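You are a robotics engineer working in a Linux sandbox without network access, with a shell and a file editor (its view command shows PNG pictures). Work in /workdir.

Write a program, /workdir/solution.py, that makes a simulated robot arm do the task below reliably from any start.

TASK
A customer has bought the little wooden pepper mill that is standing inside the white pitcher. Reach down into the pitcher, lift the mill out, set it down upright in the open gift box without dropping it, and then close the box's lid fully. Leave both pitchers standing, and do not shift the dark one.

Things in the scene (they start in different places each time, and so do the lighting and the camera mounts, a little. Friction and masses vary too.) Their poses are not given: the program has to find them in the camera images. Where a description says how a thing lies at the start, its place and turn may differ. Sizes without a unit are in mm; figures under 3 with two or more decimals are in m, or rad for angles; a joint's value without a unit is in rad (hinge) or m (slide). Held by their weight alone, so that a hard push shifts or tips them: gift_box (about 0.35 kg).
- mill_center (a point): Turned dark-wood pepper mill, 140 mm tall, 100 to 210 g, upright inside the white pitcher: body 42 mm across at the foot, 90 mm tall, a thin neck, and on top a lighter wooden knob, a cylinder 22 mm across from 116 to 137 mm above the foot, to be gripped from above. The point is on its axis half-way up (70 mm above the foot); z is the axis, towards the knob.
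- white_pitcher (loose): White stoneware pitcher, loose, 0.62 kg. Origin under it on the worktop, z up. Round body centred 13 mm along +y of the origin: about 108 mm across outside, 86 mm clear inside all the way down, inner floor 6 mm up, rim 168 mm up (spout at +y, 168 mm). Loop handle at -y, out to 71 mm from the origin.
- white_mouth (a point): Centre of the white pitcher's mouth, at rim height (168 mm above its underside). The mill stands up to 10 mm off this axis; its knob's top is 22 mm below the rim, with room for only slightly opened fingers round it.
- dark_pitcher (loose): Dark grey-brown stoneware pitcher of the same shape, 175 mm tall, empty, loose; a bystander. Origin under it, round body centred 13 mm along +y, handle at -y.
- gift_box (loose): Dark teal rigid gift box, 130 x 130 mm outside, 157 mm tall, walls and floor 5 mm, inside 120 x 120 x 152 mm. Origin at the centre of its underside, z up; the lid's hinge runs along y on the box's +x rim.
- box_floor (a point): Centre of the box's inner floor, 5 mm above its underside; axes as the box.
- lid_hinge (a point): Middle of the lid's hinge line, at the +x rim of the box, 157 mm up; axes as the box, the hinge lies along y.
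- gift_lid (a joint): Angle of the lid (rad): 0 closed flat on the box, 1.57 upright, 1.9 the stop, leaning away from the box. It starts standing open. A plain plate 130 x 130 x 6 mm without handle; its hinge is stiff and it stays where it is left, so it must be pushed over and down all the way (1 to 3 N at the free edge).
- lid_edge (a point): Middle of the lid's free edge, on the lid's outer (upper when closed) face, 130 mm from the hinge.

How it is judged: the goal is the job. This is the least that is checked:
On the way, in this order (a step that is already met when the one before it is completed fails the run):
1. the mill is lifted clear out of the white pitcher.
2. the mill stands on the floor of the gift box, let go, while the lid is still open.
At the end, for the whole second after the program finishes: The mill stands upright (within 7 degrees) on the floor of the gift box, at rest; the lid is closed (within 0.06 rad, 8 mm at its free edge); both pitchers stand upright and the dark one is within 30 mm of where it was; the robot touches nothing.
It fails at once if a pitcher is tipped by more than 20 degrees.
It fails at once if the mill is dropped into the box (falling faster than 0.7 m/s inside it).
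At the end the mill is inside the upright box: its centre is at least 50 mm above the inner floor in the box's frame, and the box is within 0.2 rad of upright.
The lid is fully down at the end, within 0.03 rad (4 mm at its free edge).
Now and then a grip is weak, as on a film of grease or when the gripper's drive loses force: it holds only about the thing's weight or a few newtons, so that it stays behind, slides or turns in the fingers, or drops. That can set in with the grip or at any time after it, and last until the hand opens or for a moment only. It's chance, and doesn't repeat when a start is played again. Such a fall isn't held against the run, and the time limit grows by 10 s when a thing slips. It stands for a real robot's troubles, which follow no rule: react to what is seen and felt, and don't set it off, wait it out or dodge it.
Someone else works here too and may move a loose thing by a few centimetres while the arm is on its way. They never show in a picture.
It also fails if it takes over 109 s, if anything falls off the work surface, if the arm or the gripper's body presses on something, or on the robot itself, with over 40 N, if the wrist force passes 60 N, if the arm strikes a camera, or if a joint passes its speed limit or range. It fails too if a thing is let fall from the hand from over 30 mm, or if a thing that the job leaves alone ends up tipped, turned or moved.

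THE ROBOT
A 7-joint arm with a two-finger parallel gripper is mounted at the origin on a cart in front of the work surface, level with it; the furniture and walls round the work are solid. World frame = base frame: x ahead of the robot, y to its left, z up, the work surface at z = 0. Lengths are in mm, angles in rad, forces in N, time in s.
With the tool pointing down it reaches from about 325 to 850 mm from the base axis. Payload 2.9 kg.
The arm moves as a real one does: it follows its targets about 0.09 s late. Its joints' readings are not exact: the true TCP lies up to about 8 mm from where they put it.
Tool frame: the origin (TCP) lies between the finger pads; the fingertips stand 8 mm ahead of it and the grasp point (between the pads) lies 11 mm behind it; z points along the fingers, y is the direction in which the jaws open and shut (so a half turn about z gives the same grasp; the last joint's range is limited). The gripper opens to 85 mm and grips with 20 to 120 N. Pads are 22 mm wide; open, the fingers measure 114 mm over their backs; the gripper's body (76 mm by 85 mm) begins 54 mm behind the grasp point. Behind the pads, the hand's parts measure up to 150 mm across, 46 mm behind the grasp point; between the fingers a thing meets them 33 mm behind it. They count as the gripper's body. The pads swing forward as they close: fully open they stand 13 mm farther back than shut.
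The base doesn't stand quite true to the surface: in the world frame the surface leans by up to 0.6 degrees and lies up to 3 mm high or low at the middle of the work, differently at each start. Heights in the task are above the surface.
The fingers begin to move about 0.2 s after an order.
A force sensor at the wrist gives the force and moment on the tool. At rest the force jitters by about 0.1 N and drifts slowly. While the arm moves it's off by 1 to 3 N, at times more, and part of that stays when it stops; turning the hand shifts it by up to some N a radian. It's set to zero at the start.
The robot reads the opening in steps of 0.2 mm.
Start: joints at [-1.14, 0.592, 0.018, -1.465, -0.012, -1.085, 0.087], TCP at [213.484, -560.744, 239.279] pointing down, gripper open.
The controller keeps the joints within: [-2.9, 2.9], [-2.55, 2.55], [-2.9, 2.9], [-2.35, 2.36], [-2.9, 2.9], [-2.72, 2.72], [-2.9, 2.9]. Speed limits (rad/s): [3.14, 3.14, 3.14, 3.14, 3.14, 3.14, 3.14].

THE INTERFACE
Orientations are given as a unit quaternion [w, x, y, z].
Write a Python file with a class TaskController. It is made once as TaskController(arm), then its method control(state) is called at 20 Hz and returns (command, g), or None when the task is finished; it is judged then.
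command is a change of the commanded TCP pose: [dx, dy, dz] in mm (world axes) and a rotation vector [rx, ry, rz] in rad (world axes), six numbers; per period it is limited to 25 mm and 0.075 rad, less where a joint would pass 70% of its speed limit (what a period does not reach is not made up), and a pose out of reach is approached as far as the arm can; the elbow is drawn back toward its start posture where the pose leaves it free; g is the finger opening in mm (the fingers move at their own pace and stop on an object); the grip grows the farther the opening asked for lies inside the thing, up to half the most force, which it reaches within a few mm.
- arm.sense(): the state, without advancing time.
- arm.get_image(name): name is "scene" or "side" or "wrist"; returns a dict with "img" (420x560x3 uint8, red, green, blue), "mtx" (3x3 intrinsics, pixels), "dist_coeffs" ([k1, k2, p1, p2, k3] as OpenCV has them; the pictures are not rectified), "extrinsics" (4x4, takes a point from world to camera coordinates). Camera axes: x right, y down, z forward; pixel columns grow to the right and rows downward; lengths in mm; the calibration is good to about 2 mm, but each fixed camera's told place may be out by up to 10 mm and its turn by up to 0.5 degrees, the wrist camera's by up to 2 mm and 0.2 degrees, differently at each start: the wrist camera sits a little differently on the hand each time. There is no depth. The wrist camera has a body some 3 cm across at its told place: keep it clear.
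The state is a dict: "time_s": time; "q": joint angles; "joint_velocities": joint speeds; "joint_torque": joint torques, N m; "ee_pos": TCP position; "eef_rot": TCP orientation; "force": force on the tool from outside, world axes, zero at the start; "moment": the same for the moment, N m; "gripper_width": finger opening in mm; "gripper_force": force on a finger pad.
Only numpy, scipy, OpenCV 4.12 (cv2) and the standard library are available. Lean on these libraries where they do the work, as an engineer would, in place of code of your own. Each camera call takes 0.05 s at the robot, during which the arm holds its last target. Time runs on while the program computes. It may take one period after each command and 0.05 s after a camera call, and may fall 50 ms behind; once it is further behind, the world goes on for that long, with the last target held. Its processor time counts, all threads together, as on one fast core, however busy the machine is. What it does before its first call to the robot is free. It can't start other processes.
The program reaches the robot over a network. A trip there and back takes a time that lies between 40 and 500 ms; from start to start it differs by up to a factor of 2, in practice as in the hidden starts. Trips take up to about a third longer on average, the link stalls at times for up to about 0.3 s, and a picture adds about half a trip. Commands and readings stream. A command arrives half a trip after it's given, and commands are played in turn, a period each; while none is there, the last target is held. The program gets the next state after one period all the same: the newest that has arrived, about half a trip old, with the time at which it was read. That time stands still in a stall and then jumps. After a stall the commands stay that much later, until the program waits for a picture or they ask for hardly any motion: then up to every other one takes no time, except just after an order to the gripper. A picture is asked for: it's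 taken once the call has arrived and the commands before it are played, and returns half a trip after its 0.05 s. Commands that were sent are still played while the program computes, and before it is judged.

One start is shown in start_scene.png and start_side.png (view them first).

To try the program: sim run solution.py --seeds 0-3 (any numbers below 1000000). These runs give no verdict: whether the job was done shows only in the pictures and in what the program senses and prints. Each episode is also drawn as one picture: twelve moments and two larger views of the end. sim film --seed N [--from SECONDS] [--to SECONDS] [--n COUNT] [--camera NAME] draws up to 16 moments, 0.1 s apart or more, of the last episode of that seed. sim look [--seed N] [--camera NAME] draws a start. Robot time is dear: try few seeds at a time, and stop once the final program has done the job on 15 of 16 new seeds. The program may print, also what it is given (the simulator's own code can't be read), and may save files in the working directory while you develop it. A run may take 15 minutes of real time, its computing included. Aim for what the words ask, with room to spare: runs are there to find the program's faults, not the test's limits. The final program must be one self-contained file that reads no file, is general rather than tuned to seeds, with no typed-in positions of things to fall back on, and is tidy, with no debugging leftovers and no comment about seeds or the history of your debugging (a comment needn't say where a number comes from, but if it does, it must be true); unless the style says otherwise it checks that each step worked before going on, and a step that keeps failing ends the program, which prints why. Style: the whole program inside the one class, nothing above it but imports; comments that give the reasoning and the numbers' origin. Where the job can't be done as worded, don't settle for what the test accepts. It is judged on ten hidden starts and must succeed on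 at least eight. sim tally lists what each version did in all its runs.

View /workdir/start_scene.png

View /workdir/start_side.png

```bash
cd /workdir; ls -la; sim --help; sim run --help; sim look --help; sim film --help; nproc; python3 -c "import cv2,scipy,numpy;print(cv2.__version__,scipy.__version__,numpy.__version__)"; pip list 2>/dev/null
```

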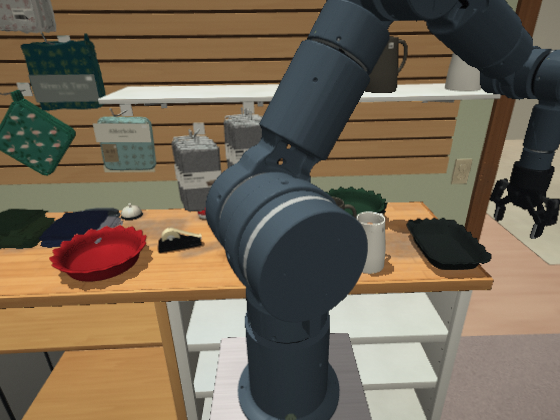

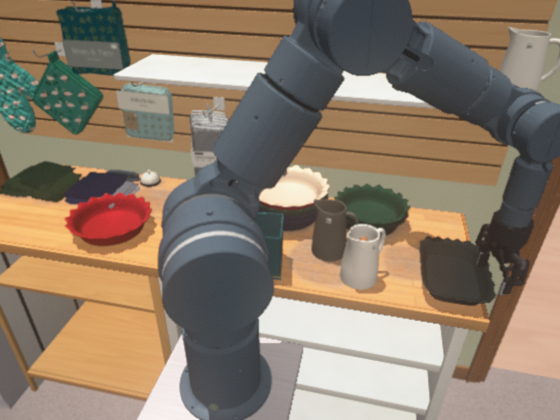

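```text
total 616
drwxr-xr-x  3 agent agent   4096 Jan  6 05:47 .
drwxr-xr-x 23 root  root    4096 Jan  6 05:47 ..
drwxr-xr-x  2 agent agent   4096 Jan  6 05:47 pics
-rw-r--r--  1 agent agent 299625 Jan  1  1970 start_scene.png
-rw-r--r--  1 agent agent 315194 Jan  1  1970 start_side.png
usage: sim [-h] {run,look,film,tally} ...

positional arguments:
  {run,look,film,tally}

options:
  -h, --help            show this help message and exit
usage: sim run [-h] [--seeds SEEDS] [--film] program

positional arguments:
  program

options:
  -h, --help     show this help message and exit
  --seeds SEEDS
  --film
usage: sim look [-h] [--seed SEED] [--camera CAMERA]

options:
  -h, --help       show this help message and exit
  --seed SEED
  --camera CAMERA
usage: sim film [-h] [--seed SEED] [--from START] [--to STOP] [--n N]
                [--camera CAMERA]

options:
  -h, --help       show this help message and exit
  --seed SEED
  --from START
  --to STOP
  --n N
  --camera CAMERA
4
4.12.0 1.16.1 2.3.5
```

```bash
cd /workdir; for s in 1 2 3 4 5 6; do sim look --seed $s; done; sim look --seed 1 --camera wrist; sim look --seed 1 --camera side; ls pics; sim tally
```

```text
picture: /workdir/pics/look_1.png
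picture: /workdir/pics/look_2.png
picture: /workdir/pics/look_3.png
picture: /workdir/pics/look_4.png
picture: /workdir/pics/look_5.png
picture: /workdir/pics/look_6.png
picture: /workdir/pics/look_7.png
picture: /workdir/pics/look_8.png
look_1.png
look_2.png
look_3.png
look_4.png
look_5.png
look_6.png
look_7.png
look_8.png
no runs yet
```

```bash
cd /workdir; python3 -c "
import cv2,numpy as np
im=[cv2.imread(f'pics/look_{i}.png') for i in range(1,9)]
print([i.shape for i in im])
im=[cv2.resize(i,(560,420)) for i in im]
im.append(im[0]*0)
cv2.imwrite('m.png',np.vstack([np.hstack(im[i:i+3]) for i in (0,3,6)]))"
```

View /workdir/m.png

```text
[(420, 560, 3), (420, 560, 3), (420, 560, 3), (420, 560, 3), (420, 560, 3), (420, 560, 3), (420, 560, 3), (420, 560, 3)]
```

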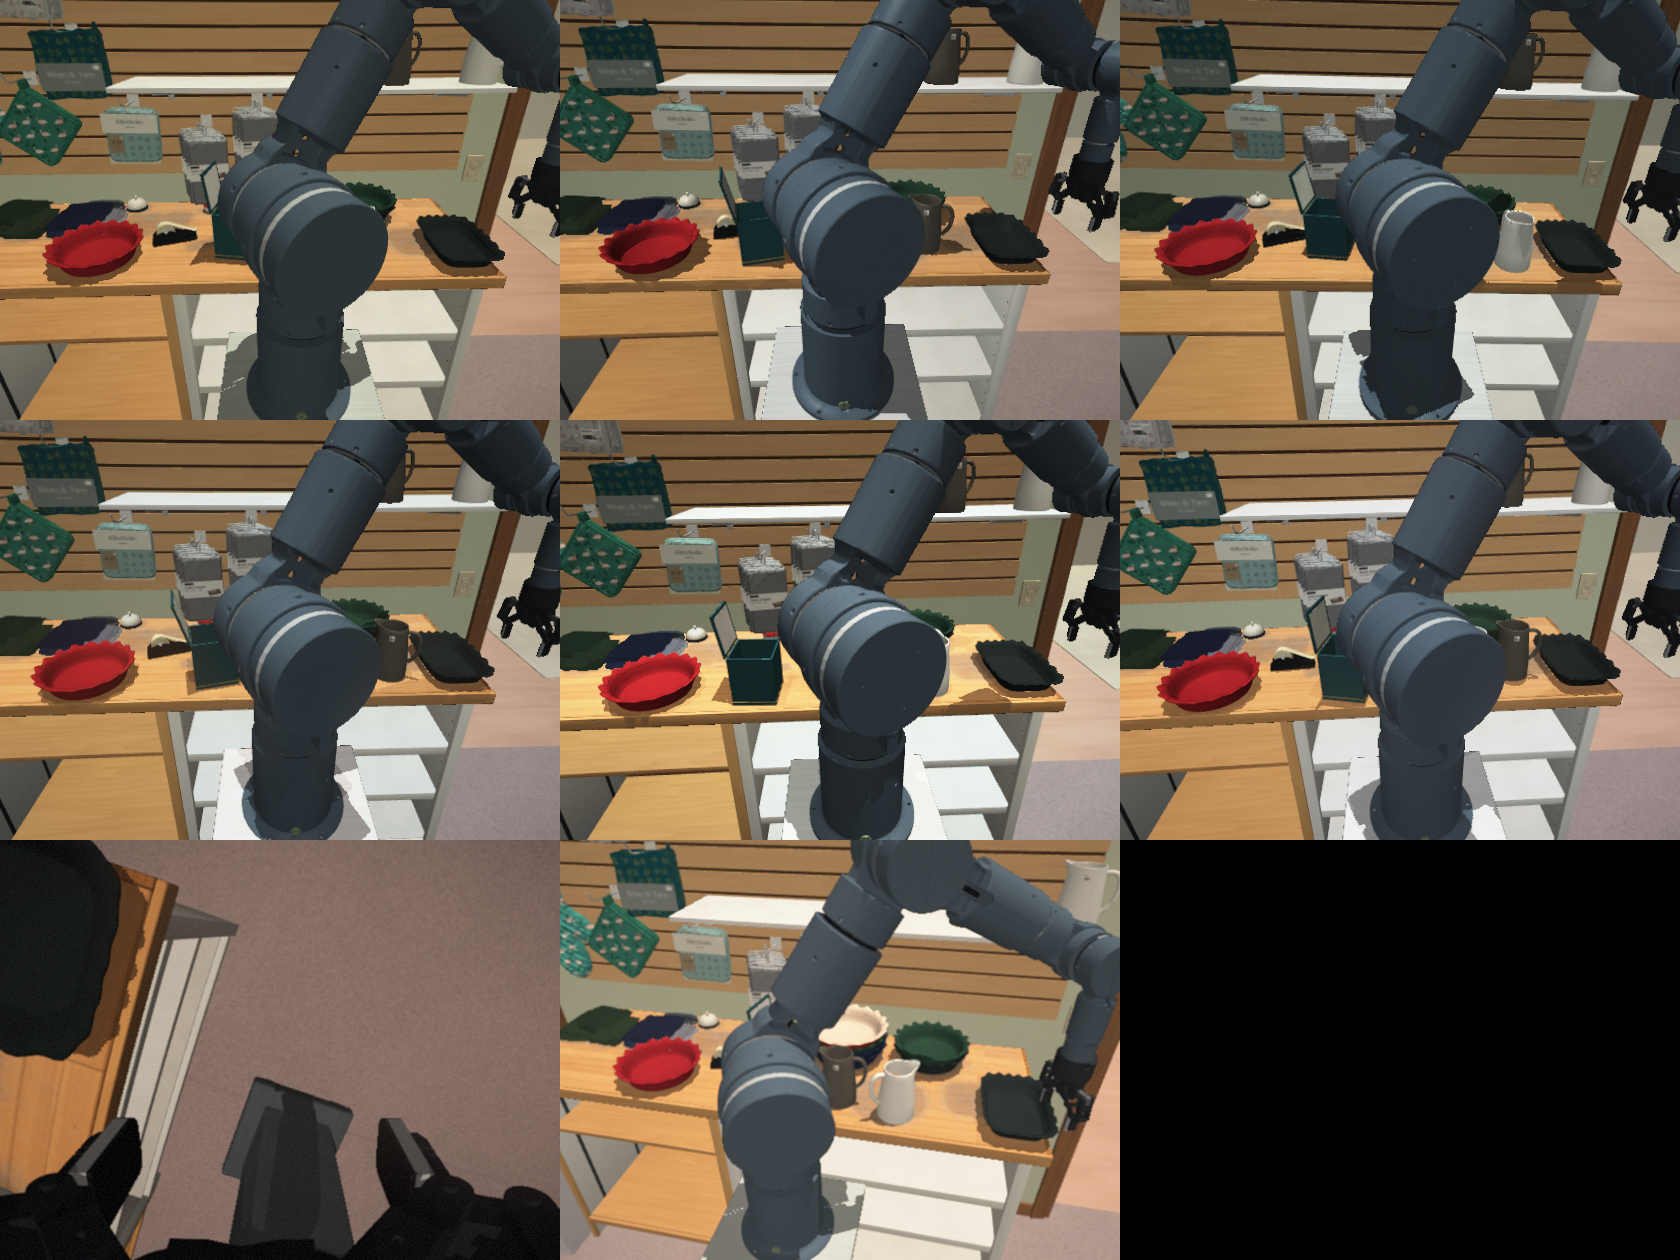

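```bash
cd /workdir; mkdir -p d; cat > p0.py <<'E'
import numpy as np, pickle
from scipy.spatial.transform import Rotation as R
class TaskController:
    def __init__(s,arm):
        s.arm=arm; np.set_printoptions(precision=3,suppress=True)
    def control(s,st):
        print(st)
        T=np.eye(4);T[:3,:3]=R.from_quat(st['eef_rot'],scalar_first=True).as_matrix();T[:3,3]=st['ee_pos'];print(T)
        o={}
        for n in ('scene','side','wrist'):
            i=s.arm.get_image(n);o[n]=i;print(n,i.keys(),i['mtx'],i['dist_coeffs'],np.linalg.inv(i['extrinsics']),s.arm.sense()['time_s'],sep='\n')
        print(np.linalg.inv(T)@np.linalg.inv(i['extrinsics']))
        pickle.dump(o,open('d/start.pkl','wb'))
        return None
E
sim run p0.py --seeds 1; ls d pics
```

```text
seed 1: ran (2.58 s)
  peaks (forces smoothed over 0.04 s; joint_speed as a share of its limit): {'wrist_N': 0.14, 'joint_speed': 0.0}
  printed:
    {'time_s': 0.0, 'q': array([-1.14 ,  0.592,  0.02 , -1.465, -0.011, -1.085,  0.087]), 'joint_velocities': array([-0.006, -0.001, -0.001,  0.003,  0.   ,  0.001,  0.001]), 'joint_torque': array([   0.564, -125.816,   -6.704,   40.025,   -1.757,   -0.038,
              0.01 ]), 'ee_pos': array([ 214.564, -560.268,  238.897]), 'eef_rot': array([-0.001,  0.824, -0.567,  0.   ]), 'force': array([0., 0., 0.]), 'moment': array([ 0.003, -0.006,  0.002]), 'gripper_force': 0.0, 'gripper_width': 85.425}
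    [[   0.356   -0.934    0.001  214.564]
     [  -0.934   -0.356    0.001 -560.268]
     [  -0.001   -0.002   -1.     238.897]
     [   0.       0.       0.       1.   ]]
    scene
    dict_keys(['img', 'mtx', 'dist_coeffs', 'extrinsics'])
    [[367.909   0.    282.271]
     [  0.    367.909 204.034]
     [  0.      0.      1.   ]]
    [0.027 0.    0.    0.    0.   ]
    [[  -0.028   -0.444    0.896 -520.627]
     [  -1.       0.018   -0.023   43.714]
     [  -0.006   -0.896   -0.444  678.532]
     [   0.       0.       0.       1.   ]]
    0.3
    side
    dict_keys(['img', 'mtx', 'dist_coeffs', 'extrinsics'])
    [[443.047   0.    275.829]
     [  0.    443.047 214.1  ]
     [  0.      0.      1.   ]]
    [0.018 0.    0.    0.    0.   ]
    [[   0.206   -0.548    0.81  -600.188]
     [  -0.979   -0.108    0.175 -254.272]
     [  -0.008   -0.829   -0.559  901.719]
     [   0.       0.       0.       1.   ]]
    0.7083
    wrist
    dict_keys(['img', 'mtx', 'dist_coeffs', 'extrinsics'])
    [[407.465   0.    282.686]
     [  0.    407.465 207.277]
     [  0.      0.      1.   ]]
    [-0.108  0.     0.     0.     0.   ]
    [[  -0.934   -0.343   -0.1    232.007]
     [  -0.357    0.895    0.268 -630.452]
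     [  -0.002    0.286   -0.958  373.077]
     [   0.       0.       0.       1.   ]]
    1.1167
    [[   0.001   -0.958   -0.285   71.719]
     [   1.       0.001    0.       8.487]
     [   0.      -0.285    0.958 -134.234]
     [   0.       0.       0.       1.   ]]
1 run
d:
start.pkl

pics:
look_1.png
look_2.png
look_3.png
look_4.png
look_5.png
look_6.png
look_7.png
look_8.png
```

```bash
cd /workdir; cat > tri.py <<'E'
import pickle,numpy as np,cv2
o=pickle.load(open('d/start.pkl','rb'))
def ray(i,p):
    u=cv2.undistortPoints(np.array([[p]],float),i['mtx'],i['dist_coeffs'])[0,0];T=np.linalg.inv(i['extrinsics']);d=T[:3,:3]@[*u,1];return T[:3,3],d/np.linalg.norm(d)
def tri(a,b):
    A=0;B=0
    for c,d in (ray(o['scene'],a),ray(o['side'],b)):
        M=np.eye(3)-np.outer(d,d);A=A+M;B=B+M@c
    return np.linalg.solve(A,B).round()
print(tri((108,92),(110,75)),tri((135,78),(131,57)),tri((504,273),(492,312)),tri((137,200),(148,176)))
cv2.imwrite('m.png',cv2.resize(np.hstack([o[k]['img'][...,::-1] for k in ('scene','side')]),None,fx=1.7,fy=1.7))
E
python3 tri.py
```

View /workdir/m.png

```text
[664. 546. 486.] [690. 471. 531.] [ 378. -653.  -18.] [855. 599.  22.]
```

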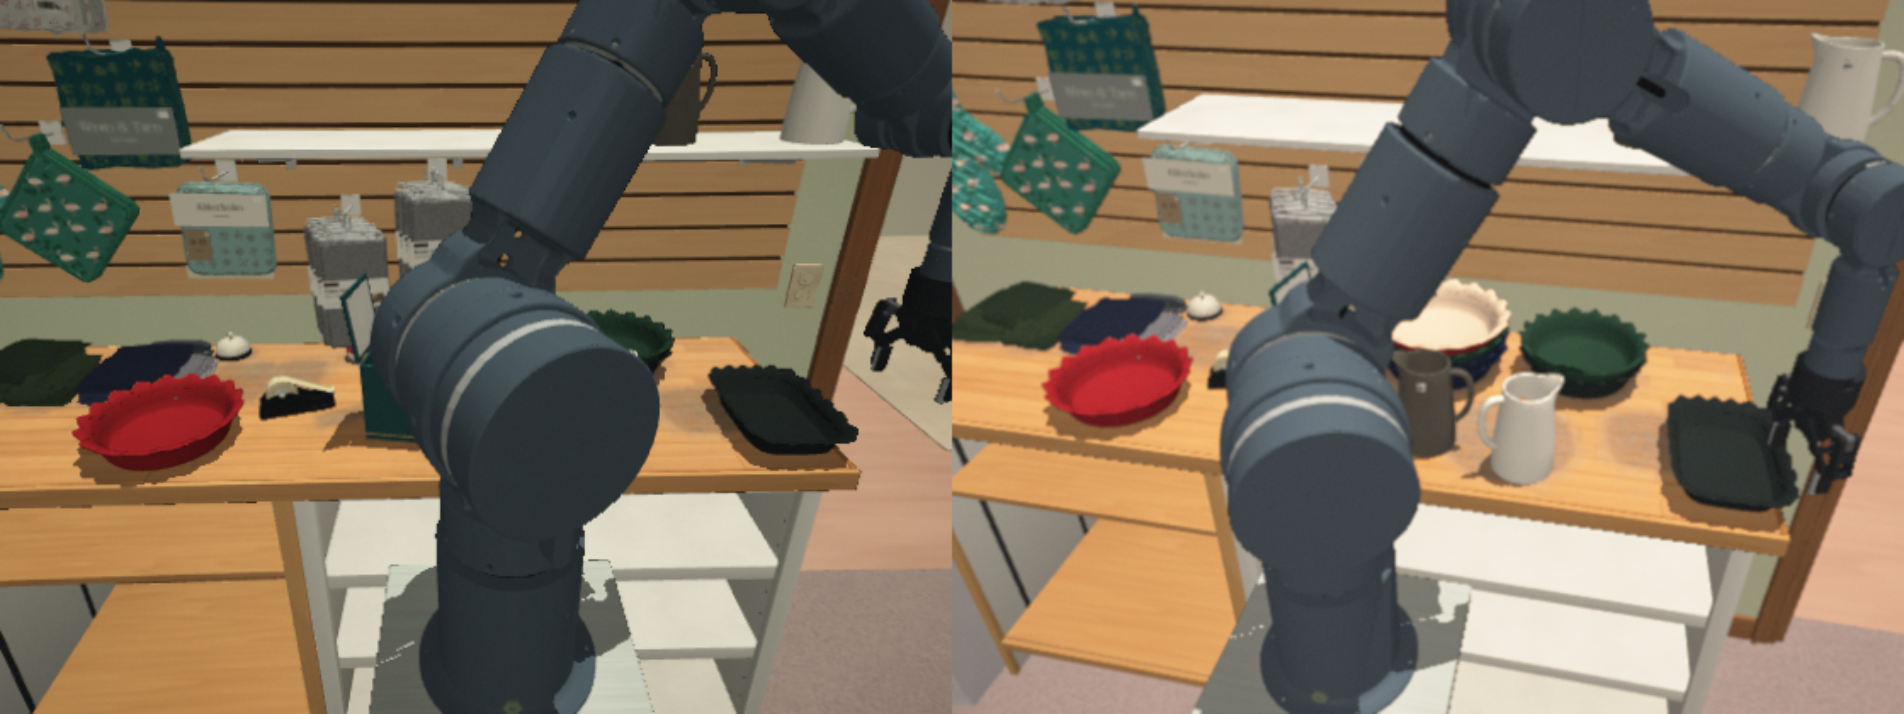

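```bash
cd /workdir; cat > p1.py <<'E'
import numpy as np, pickle, os
from scipy.spatial.transform import Rotation as R
class TaskController:
    def __init__(s,arm):
        s.arm=arm; np.set_printoptions(precision=3,suppress=True); s.st=arm.sense()
        s.p=s.st['ee_pos'].copy(); s.r=R.from_quat(s.st['eef_rot'],scalar_first=True); s.g=85; s.gen=s.run(); s.o=[]; s.log=[]
    def control(s,st):
        s.st=st; s.log.append((st,s.p.copy())); return next(s.gen,None)
    def move(s,p,yaw):
        r=R.from_euler('z',yaw)*R.from_euler('x',np.pi); d=np.array(p)-s.p; w=(r*s.r.inv()).as_rotvec()
        n=int(max(np.linalg.norm(d)/10,np.linalg.norm(w)/.035,12)); u=np.diff((1-np.cos(np.linspace(0,np.pi,n+1)))/2)
        for k in u:
            s.p=s.p+d*k; yield np.r_[d*k,w*k],s.g
        s.r=r
        for k in range(6): yield np.zeros(6),s.g
    def snap(s,n='wrist'):
        i=s.arm.get_image(n); i['st']=s.arm.sense(); i['n']=n; s.o.append(i); print(n,i['st']['time_s'],i['st']['ee_pos'],i['st']['q'],i['st']['force'],i['st']['gripper_width'])
    def run(s):
        yield from s.move([300,-480,380],-np.pi/2)
        for y,g in ((-330,85),(-180,85),(-30,85),(100,32)):
            s.g=g
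            yield from s.move([480,y,380],-np.pi/2); s.snap()
        s.snap('side');s.snap('scene')
        pickle.dump((s.o,s.log),open('d/sv%.3f.pkl'%s.o[0]['mtx'][0,0],'wb'));print(s.o[0]['mtx'][0,0])
E
sim run p1.py --seeds 1-4; cat > mont.py <<'E'
import cv2,numpy as np
def mont(ims,c=4,f='m.png',s=1):
    ims=list(ims)
    while len(ims)%c: ims.append(ims[0]*0)
    cv2.imwrite(f,cv2.resize(np.vstack([np.hstack(ims[i:i+c]) for i in range(0,len(ims),c)])[...,::-1],None,fx=s,fy=s,interpolation=cv2.INTER_CUBIC if s>1 else cv2.INTER_AREA))
E
python3 -c "
import pickle,glob;from mont import *
mont([i['img'] for f in sorted(glob.glob('d/sv*')) for i in pickle.load(open(f,'rb'))[0][:4]],s=.9)"
```

View /workdir/m.png

```text
seed 1: ran (9.76 s)
  peaks (forces smoothed over 0.04 s; joint_speed as a share of its limit): {'wrist_N': 2.68, 'joint_speed': 0.3}
  printed:
    wrist 3.05 [ 479.121 -330.213  380.378] [-0.564  0.444  0.065 -1.306 -0.029 -1.393  1.072] [-0.401 -0.06   0.041] 85.023
    wrist 4.5167 [ 478.675 -181.319  380.555] [-0.289  0.309  0.028 -1.511 -0.011 -1.325  1.313] [-0.089 -0.101 -0.006] 85.023
    wrist 6.0333 [476.431 -30.318 380.962] [ 0.005  0.235  0.038 -1.609 -0.009 -1.299  1.617] [-0.389 -0.388  0.656] 85.023
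    wrist 7.4667 [480.057  99.071 380.43 ] [ 0.247  0.251  0.069 -1.588 -0.02  -1.303  1.892] [-0.5   -0.297  0.243] 31.959
    side 7.8917 [479.335  99.127 380.465] [ 0.247  0.251  0.069 -1.588 -0.02  -1.305  1.891] [-0.099 -0.019  0.127] 31.959
    scene 8.3167 [479.107  98.738 380.439] [ 0.247  0.251  0.068 -1.588 -0.019 -1.305  1.89 ] [-0.296  0.012  0.071] 31.959
    407.4647279890631
seed 2: ran (10.72 s)
  peaks (forces smoothed over 0.04 s; joint_speed as a share of its limit): {'wrist_N': 3.14, 'joint_speed': 0.3}
  printed:
    wrist 3.125 [ 480.416 -333.18   382.524] [-0.564  0.446  0.065 -1.298 -0.034 -1.396  1.073] [-0.037 -0.384 -0.305] 85.023
    wrist 4.7333 [ 479.531 -184.395  382.48 ] [-0.29   0.311  0.027 -1.504 -0.017 -1.328  1.314] [ 0.472 -0.129  0.426] 85.023
    wrist 6.4917 [477.683 -33.053 382.918] [ 0.004  0.237  0.037 -1.603 -0.015 -1.304  1.617] [-0.082 -0.372  0.133] 85.023
    wrist 8.025 [481.253  95.547 382.603] [ 0.245  0.252  0.068 -1.582 -0.027 -1.31   1.891] [ 0.077 -0.412  0.121] 31.959
    side 8.6167 [480.244  96.649 382.382] [ 0.246  0.252  0.068 -1.582 -0.024 -1.311  1.889] [ 0.016 -0.549 -0.269] 31.959
    scene 9.25 [480.163  96.071 382.4  ] [ 0.246  0.252  0.067 -1.582 -0.024 -1.311  1.889] [ 0.26  -0.494 -0.312] 31.959
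    407.4647279890631
seed 3: ran (10.74 s)
  peaks (forces smoothed over 0.04 s; joint_speed as a share of its limit): {'wrist_N': 3.05, 'joint_speed': 0.3}
  printed:
    wrist 3.0917 [ 480.314 -333.164  382.582] [-0.564  0.446  0.065 -1.298 -0.034 -1.396  1.073] [-0.308 -0.338 -0.576] 85.023
    wrist 4.7833 [ 479.113 -184.142  383.038] [-0.29   0.308  0.027 -1.506 -0.016 -1.327  1.314] [-0.199 -0.329 -0.499] 85.023
    wrist 6.425 [478.79  -33.095 380.954] [ 0.004  0.242  0.037 -1.6   -0.015 -1.304  1.616] [ 0.091 -0.212 -0.496] 85.023
    wrist 7.9583 [481.054  95.809 382.648] [ 0.245  0.252  0.068 -1.582 -0.026 -1.31   1.891] [ 0.038 -0.275 -0.52 ] 31.959
    side 8.6083 [480.145  96.14  382.511] [ 0.246  0.252  0.067 -1.582 -0.024 -1.311  1.889] [ 0.068 -0.214 -0.957] 31.959
    scene 9.25 [479.971  96.398 382.446] [ 0.246  0.252  0.067 -1.582 -0.023 -1.311  1.89 ] [-0.31  -0.125 -0.428] 31.959
    407.4647279890631
seed 4: ran (10.57 s)
  peaks (forces smoothed over 0.04 s; joint_speed as a share of its limit): {'wrist_N': 2.13, 'joint_speed': 0.3}
  printed:
    wrist 3.0333 [ 480.608 -333.164  382.578] [-0.564  0.446  0.066 -1.298 -0.034 -1.396  1.073] [0.088 0.559 0.074] 85.023
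    wrist 4.8083 [ 479.655 -184.132  382.201] [-0.29   0.311  0.027 -1.505 -0.016 -1.327  1.314] [0.381 0.14  0.173] 85.023
    wrist 6.4667 [478.203 -32.936 382.407] [ 0.004  0.238  0.037 -1.602 -0.015 -1.304  1.617] [-0.085  0.105 -0.504] 85.023
    wrist 8.0917 [481.183  95.515 382.605] [ 0.245  0.252  0.068 -1.582 -0.027 -1.31   1.891] [ 0.403  0.645 -0.32 ] 31.959
    side 8.5583 [480.422  96.722 382.344] [ 0.246  0.252  0.068 -1.582 -0.024 -1.311  1.89 ] [ 0.237  0.657 -0.175] 31.959
    scene 9.0917 [480.344  96.167 382.39 ] [ 0.246  0.252  0.067 -1.582 -0.024 -1.311  1.889] [0.291 0.271 0.024] 31.959
    407.4647279890631
seed 1 drawn, picture: /workdir/pics/film_5_1.png
seed 2 drawn, picture: /workdir/pics/film_5_2.png
seed 3 drawn, picture: /workdir/pics/film_5_3.png
seed 4 drawn, picture: /workdir/pics/film_5_4.png
4 run
```

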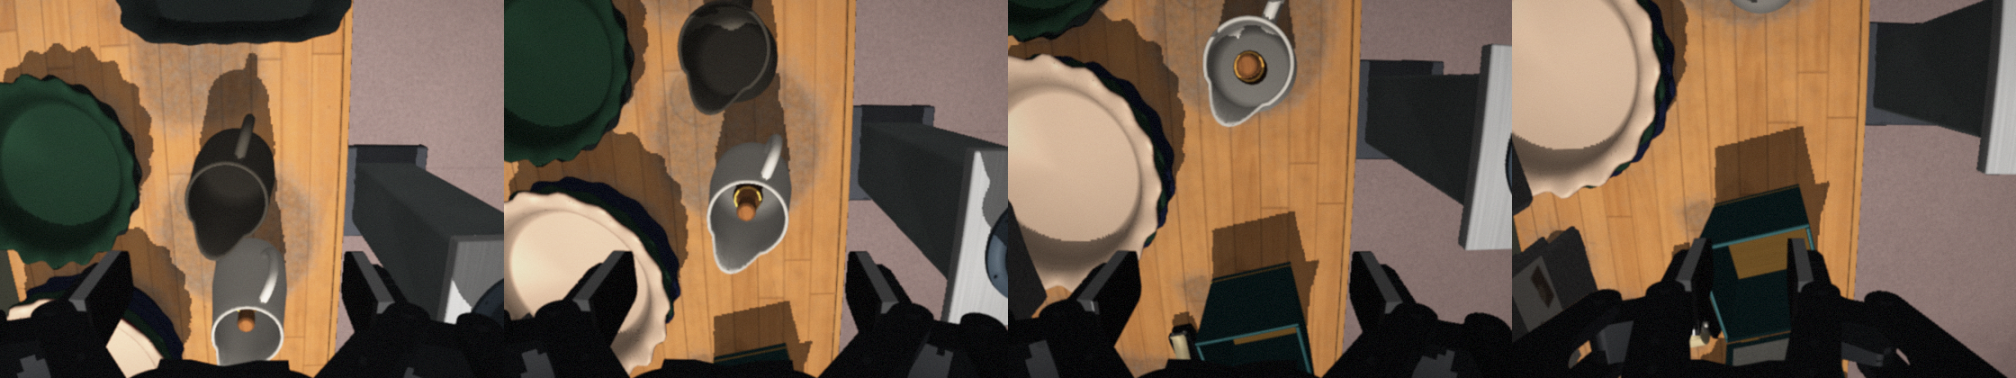

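```bash
cd /workdir; python3 -c "
import pickle,glob;from mont import *
np.set_printoptions(precision=2,suppress=True,linewidth=200)
o,l=pickle.load(open(glob.glob('d/sv*')[0],'rb'))
for st,p in l[:3]+l[60:]: print('%.2f'%st['time_s'],p,st['ee_pos']-p,st['force'],st['gripper_width'])
from scipy.spatial.transform import Rotation as R
for i in o[:4]:
  st=i['st'];T=np.eye(4);T[:3,:3]=R.from_quat(st['eef_rot'],scalar_first=True).as_matrix();T[:3,3]=st['ee_pos'];print((np.linalg.inv(T)@np.linalg.inv(i['extrinsics']))[:3,3])
mont([i['img'] for i in o[2:]],2,s=1.7)"
```

View /workdir/m.png

```text
0.00 [ 213.36 -557.28  236.86] [0. 0. 0.] [0. 0. 0.] 85.425
0.00 [ 214.02 -556.69  237.95] [-0.66 -0.59 -1.09] [0. 0. 0.] 85.425
0.00 [ 215.97 -554.95  241.18] [-2.61 -2.33 -4.32] [0. 0. 0.] 85.425
3.51 [ 480.   -262.84  380.  ] [  0.51 -70.36   2.32] [ 0.24 -0.52  0.21] 85.023
3.58 [ 480.   -247.16  380.  ] [  0.78 -85.77   2.37] [ 0.44 -0.2   0.37] 85.023
3.62 [ 480.   -231.82  380.  ] [   0.93 -100.81    2.4 ] [-0.32 -1.54  0.17] 85.023
3.67 [ 480.  -217.5  380. ] [   1.93 -113.39    2.34] [-0.35 -2.46  0.85] 85.023
3.73 [ 480.   -204.82  380.  ] [   1.92 -121.09    0.92] [ 0.5  -3.    1.43] 85.023
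3.77 [ 480.   -194.32  380.  ] [  -0.69 -122.12   -1.83] [-1.61 -0.3  -0.49] 85.023
3.83 [ 480.   -186.48  380.  ] [  -1.89 -118.44   -2.84] [-0.71 -0.06 -0.94] 85.023
3.88 [ 480.   -181.64  380.  ] [  -1.47 -109.52   -1.53] [-0.12 -0.06  1.17] 85.023
3.93 [ 480. -180.  380.] [ -1.52 -97.4   -0.66] [ 0.7  -0.64  0.55] 85.023
3.98 [ 480. -180.  380.] [ -1.09 -81.39   0.1 ] [ 1.38  1.02 -0.49] 85.023
4.03 [ 480. -180.  380.] [ -0.81 -65.28   0.97] [ 2.07 -0.42 -0.71] 85.023
4.08 [ 480. -180.  380.] [ -0.77 -50.09   1.69] [ 0.18 -0.01 -0.96] 85.023
4.13 [ 480. -180.  380.] [  0.07 -39.16   3.18] [0.47 2.67 0.55] 85.023
4.18 [ 480. -180.  380.] [ -0.97 -33.52   3.39] [-2.69 -2.56  1.17] 85.023
4.23 [ 480. -180.  380.] [ -1.12 -23.72   2.38] [-0.42 -0.24 -0.59] 85.023
4.73 [ 480.   -178.36  380.  ] [-0.47 -6.03  2.48] [ 0.47 -0.13  0.43] 85.023
4.93 [ 480.   -173.52  380.  ] [  0.06 -10.44   2.52] [ 0.22 -0.32  0.02] 85.023
4.97 [ 480.   -165.68  380.  ] [  0.09 -18.19   2.53] [ 0.22 -0.33  0.12] 85.023
4.97 [ 480.   -155.18  380.  ] [  0.12 -28.7    2.52] [ 0.1  -0.36 -0.06] 85.023
5.03 [ 480.  -142.5  380. ] [  0.17 -41.35   2.48] [ 0.35 -0.31 -0.22] 85.023
5.08 [ 480.   -128.18  380.  ] [  0.17 -55.58   2.42] [ 0.23 -0.08 -0.07] 85.023
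5.14 [ 480.   -112.84  380.  ] [  0.26 -70.88   2.47] [ 0.24 -0.26  0.21] 85.023
5.19 [480.   -97.16 380.  ] [  0.29 -86.51   2.44] [ 0.36 -0.24 -0.16] 85.023
5.24 [480.   -81.82 380.  ] [   0.3  -101.77    2.4 ] [ 0.17 -0.62  0.05] 85.023
5.30 [480.  -67.5 380. ] [   0.09 -114.55    1.77] [-0.15 -1.12 -0.27] 85.023
5.35 [480.   -54.82 380.  ] [  -0.3  -123.18    0.75] [-0.28 -1.64 -0.65] 85.023
5.43 [480.   -44.32 380.  ] [  -0.16 -122.49    0.92] [ 0.31 -0.31  0.55] 85.023
5.48 [480.   -36.48 380.  ] [  -0.72 -121.98    1.08] [-1.33 -1.87 -0.57] 85.023
5.53 [480.   -31.64 380.  ] [  -0.59 -114.1     1.34] [-1.02 -0.48  0.01] 85.023
5.58 [480. -30. 380.] [  -0.77 -104.62    1.86] [-0.64  2.06  0.26] 85.023
5.62 [480. -30. 380.] [ -1.72 -92.56   2.48] [-0.58 -1.55  0.77] 85.023
5.67 [480. -30. 380.] [ -2.11 -77.72   2.7 ] [ 0.36 -1.68 -0.89] 85.023
5.70 [480. -30. 380.] [ -1.92 -69.4    2.84] [ 0.76  0.43 -0.2 ] 85.023
5.75 [480. -30. 380.] [ -1.3  -55.94   3.56] [0.87 2.89 0.07] 85.023
5.80 [480. -30. 380.] [ -1.61 -47.71   3.71] [ 0.14 -3.12  0.18] 85.023
5.88 [480. -30. 380.] [ -1.58 -28.7    3.14] [ 0.86 -0.41  0.12] 85.023
6.57 [480.   -28.11 380.  ] [-1.67 -4.84  2.25] [ 0.21 -0.25 -0.4 ] 85.023
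6.62 [480.   -22.55 380.  ] [ -1.05 -10.38   2.23] [-0.37 -0.57 -0.28] 85.023
6.67 [480.   -13.65 380.  ] [ -0.57 -19.18   2.13] [-0.26 -0.38 -0.25] 85.023
6.67 [480.    -1.92 380.  ] [ -0.49 -30.89   2.13] [-0.07 -0.18 -0.28] 85.023
6.72 [480.    11.95 380.  ] [ -0.35 -44.78   2.02] [ 0.22 -0.11 -0.43] 85.023
6.77 [480.    27.17 380.  ] [ -0.21 -59.92   2.03] [ 0.33 -0.15 -0.35] 85.023
6.82 [480.    42.83 380.  ] [ -0.11 -75.58   2.04] [ 0.46 -0.03 -0.  ] 85.023
6.82 [480.    58.05 380.  ] [ -0.11 -90.79   2.04] [ 0.46 -0.03 -0.  ] 85.023
6.85 [480.    71.92 380.  ] [  -0.04 -104.66    2.09] [ 0.19 -0.36  0.06] 85.023
6.90 [480.    83.65 380.  ] [   0.06 -116.34    2.15] [ 0.15 -0.17 -0.04] 85.023
6.95 [480.    92.55 380.  ] [  -0.12 -125.14    2.19] [ 0.08 -1.16 -0.01] 85.023
7.10 [480.    98.11 380.  ] [   0.79 -113.5     2.41] [ 0.12 -0.7   0.5 ] 79.39500000000001
7.14 [480. 100. 380.] [   1.18 -106.5     2.44] [ 1.92 -2.03  0.82] 73.968
7.19 [480. 100. 380.] [  1.98 -92.56   2.41] [ 0.91 -0.86 -0.01] 66.933
7.24 [480. 100. 380.] [  2.58 -78.54   2.23] [0.7  1.34 0.65] 59.898
7.28 [480. 100. 380.] [  2.54 -69.6    2.03] [-0.12 -3.03  1.5 ] 53.667
7.33 [480. 100. 380.] [  2.31 -55.76   1.77] [-0.59 -0.56 -1.1 ] 46.029
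7.38 [480. 100. 380.] [  1.89 -40.28   1.95] [-0.64  1.11 -0.13] 38.190000000000005
7.46 [480. 100. 380.] [  0.87 -21.4    2.01] [-0.07  0.3  -0.53] 32.160000000000004
[  71.5     8.71 -134.29]
[  71.98    8.47 -134.34]
[  70.15    7.54 -134.17]
[  70.26    7.68 -133.54]
```

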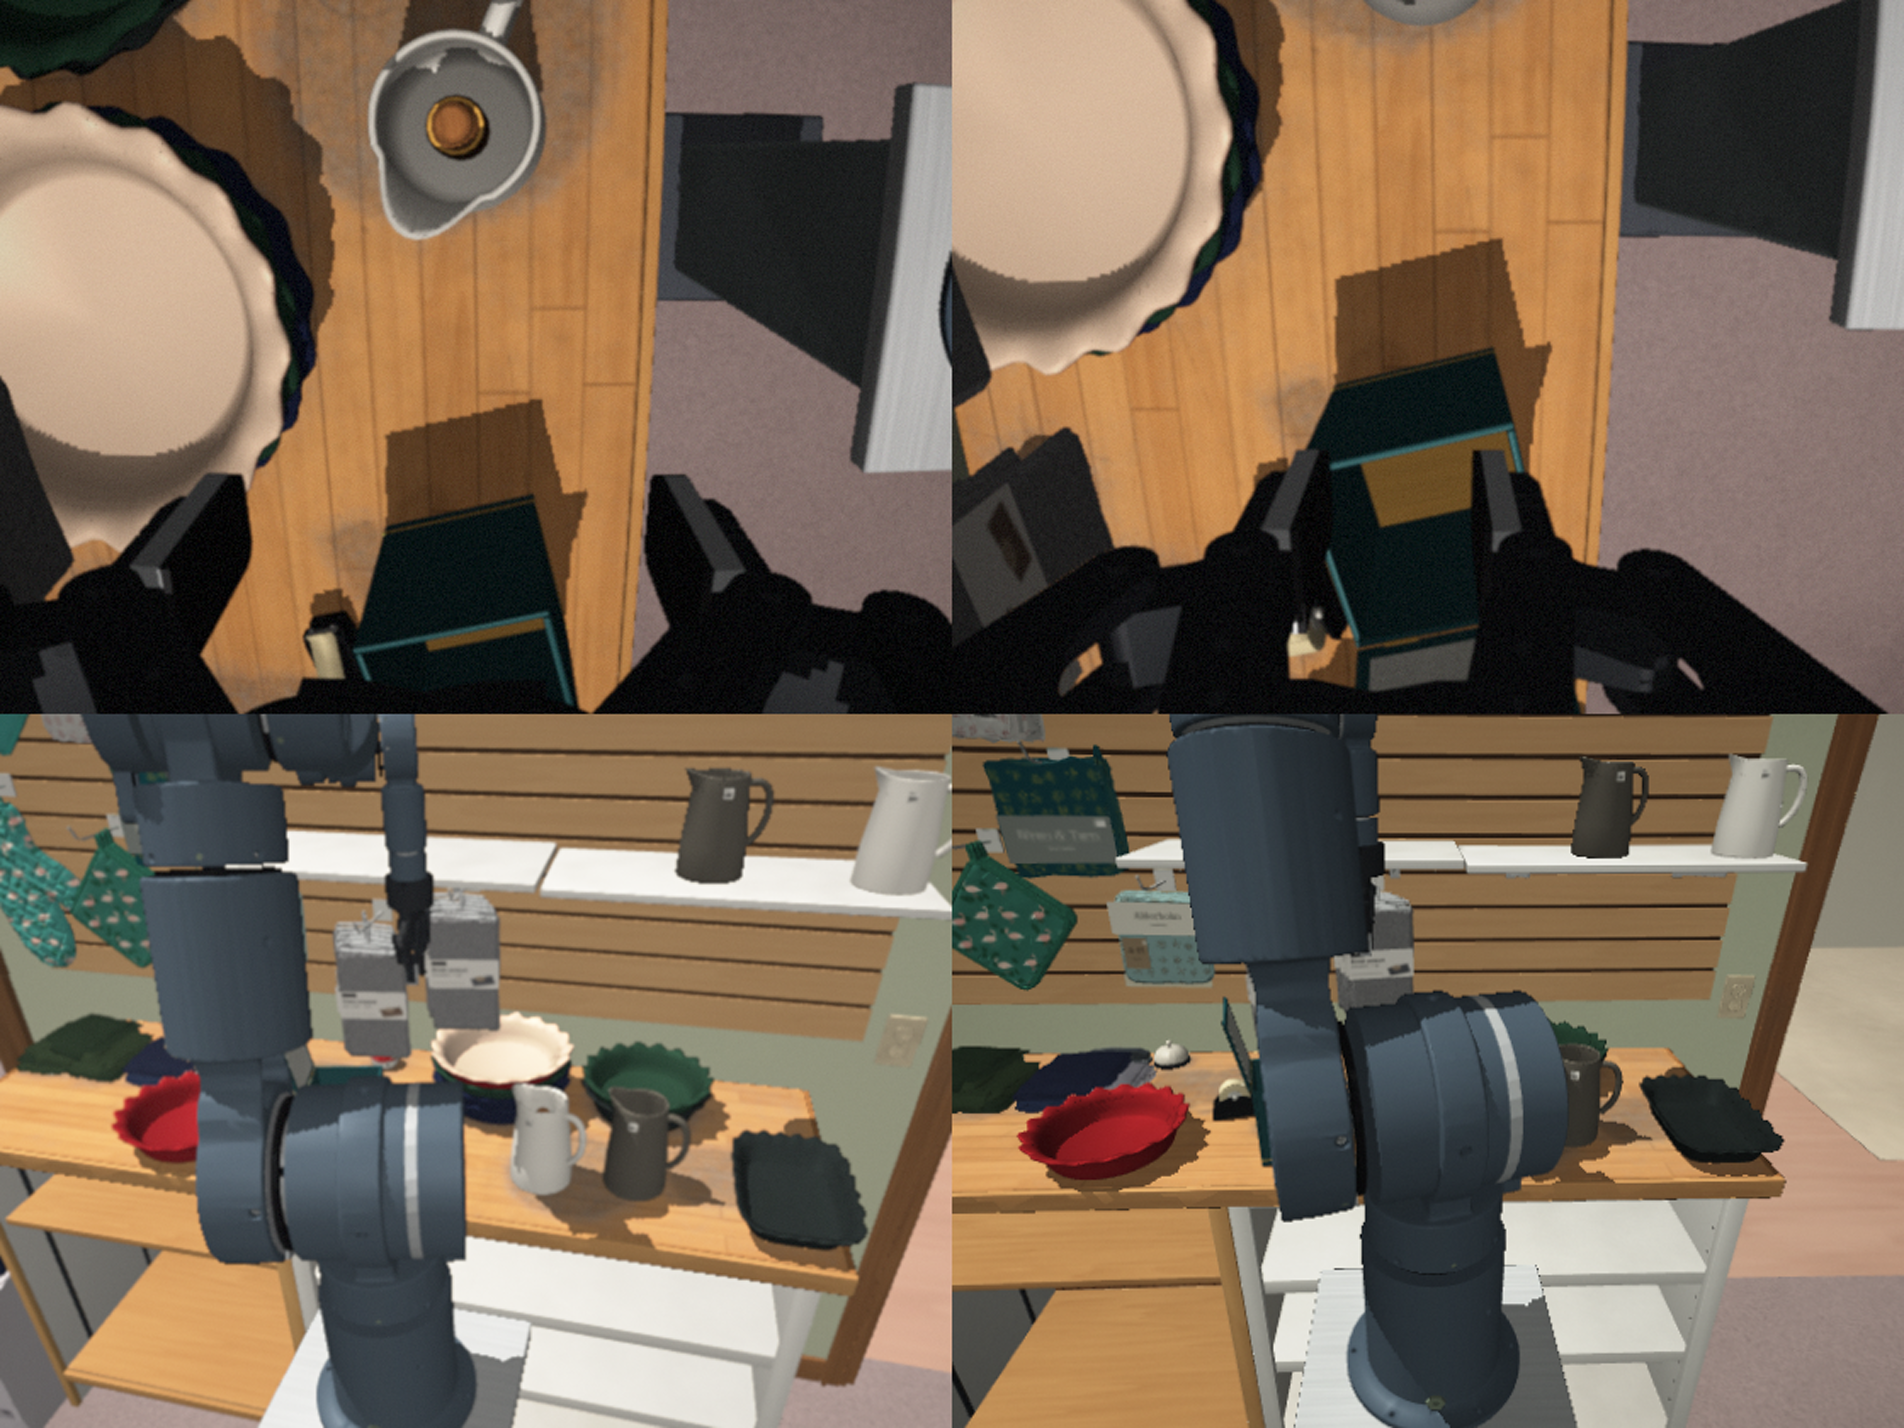

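```bash
cd /workdir; cat > v.py <<'E'
import numpy as np,cv2
def project(i,P):
    P=np.asarray(P,float);E=i['extrinsics'];c=P@E[:3,:3].T+E[:3,3];u=c[...,:2]/c[...,2:];r2=np.minimum((u*u).sum(-1,keepdims=True),1.5)
    return u*(1+i['dist_coeffs'][0]*r2)*i['mtx'][0,0]+i['mtx'][:2,2]
def plan(i,c,z,h,s=1):
    a=np.arange(-h,h+s/2,s);X,Y=np.meshgrid(c[0]+a,c[1]+a);P=np.dstack([X,Y,X*0+z])
    return cv2.remap(i['img'],project(i,P).astype(np.float32),None,cv2.INTER_LINEAR),P
def ring(i):
    c=np.linalg.inv(i['extrinsics'])[:3,3]
    v,P=plan(i,c,168,260,1.5);w=v.min(2)
    t=cv2.morphologyEx(w,cv2.MORPH_TOPHAT,np.ones((7,7),np.uint8));t=np.minimum(t,40)*(w>90)/40
    a=np.arange(-30,31)*1.5;k=(abs(np.hypot(*np.meshgrid(a,a))-40)<1.5)*1.;k/=k.sum()
    s=cv2.filter2D(t,-1,k);_,m,_,l=cv2.minMaxLoc(s);return m,P[l[1],l[0]]
E
python3 -c "
import pickle,glob;from mont import *;from v import *
o,l=pickle.load(open(glob.glob('d/sv*')[0],'rb'));ims=[]
for i in o[:4]:
  m,p=ring(i);print(m,p);ims.append(plan(i,p,168,70,.33333)[0])
mont(ims)"
rm -f d/sv*.bak; mv d/sv407* d/old.pkl
python3 - <<'E'
s=open('/workdir/p1.py').read()
s=open('/workdir/v.py').read()+s[:s.index('    def run')]+'''    def run(s):
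        yield from s.move([300,-480,380],-np.pi/2)
        for y in (-300,-100,210):
            yield from s.move([480,y,380],-np.pi/2); s.snap()
        m,p=max((ring(i) for i in s.o[:2]),key=lambda a:a[0]);print(m,p)
        if m>.5:
            s.g=30
            yield from s.move([p[0],p[1]+45,380],-np.pi/2)
            yield from s.move([p[0],p[1]+45,250],-np.pi/2); s.snap()
            yield from s.move([p[0],p[1],205],-np.pi/2); s.snap()
        pickle.dump((s.o,s.log),open('d/sv%d.pkl'%s.o[0]['img'].sum(),'wb'));print(s.o[0]['img'].sum())
'''
s=s.replace("; print(n,i['st']","#").replace('range(6)','range(10)')
open('/workdir/p2.py','w').write(s)
E
```

View /workdir/m.png

```text
0.44307228915662655 [ 481.65810784 -164.39132285  168.        ]
0.8063253012048194 [ 481.22979362 -119.35232284  168.        ]
0.7690512048192769 [ 483.11315817 -116.45351735  168.        ]
0.20926204819277108 [637.77425131  66.54559065 168.        ]
```

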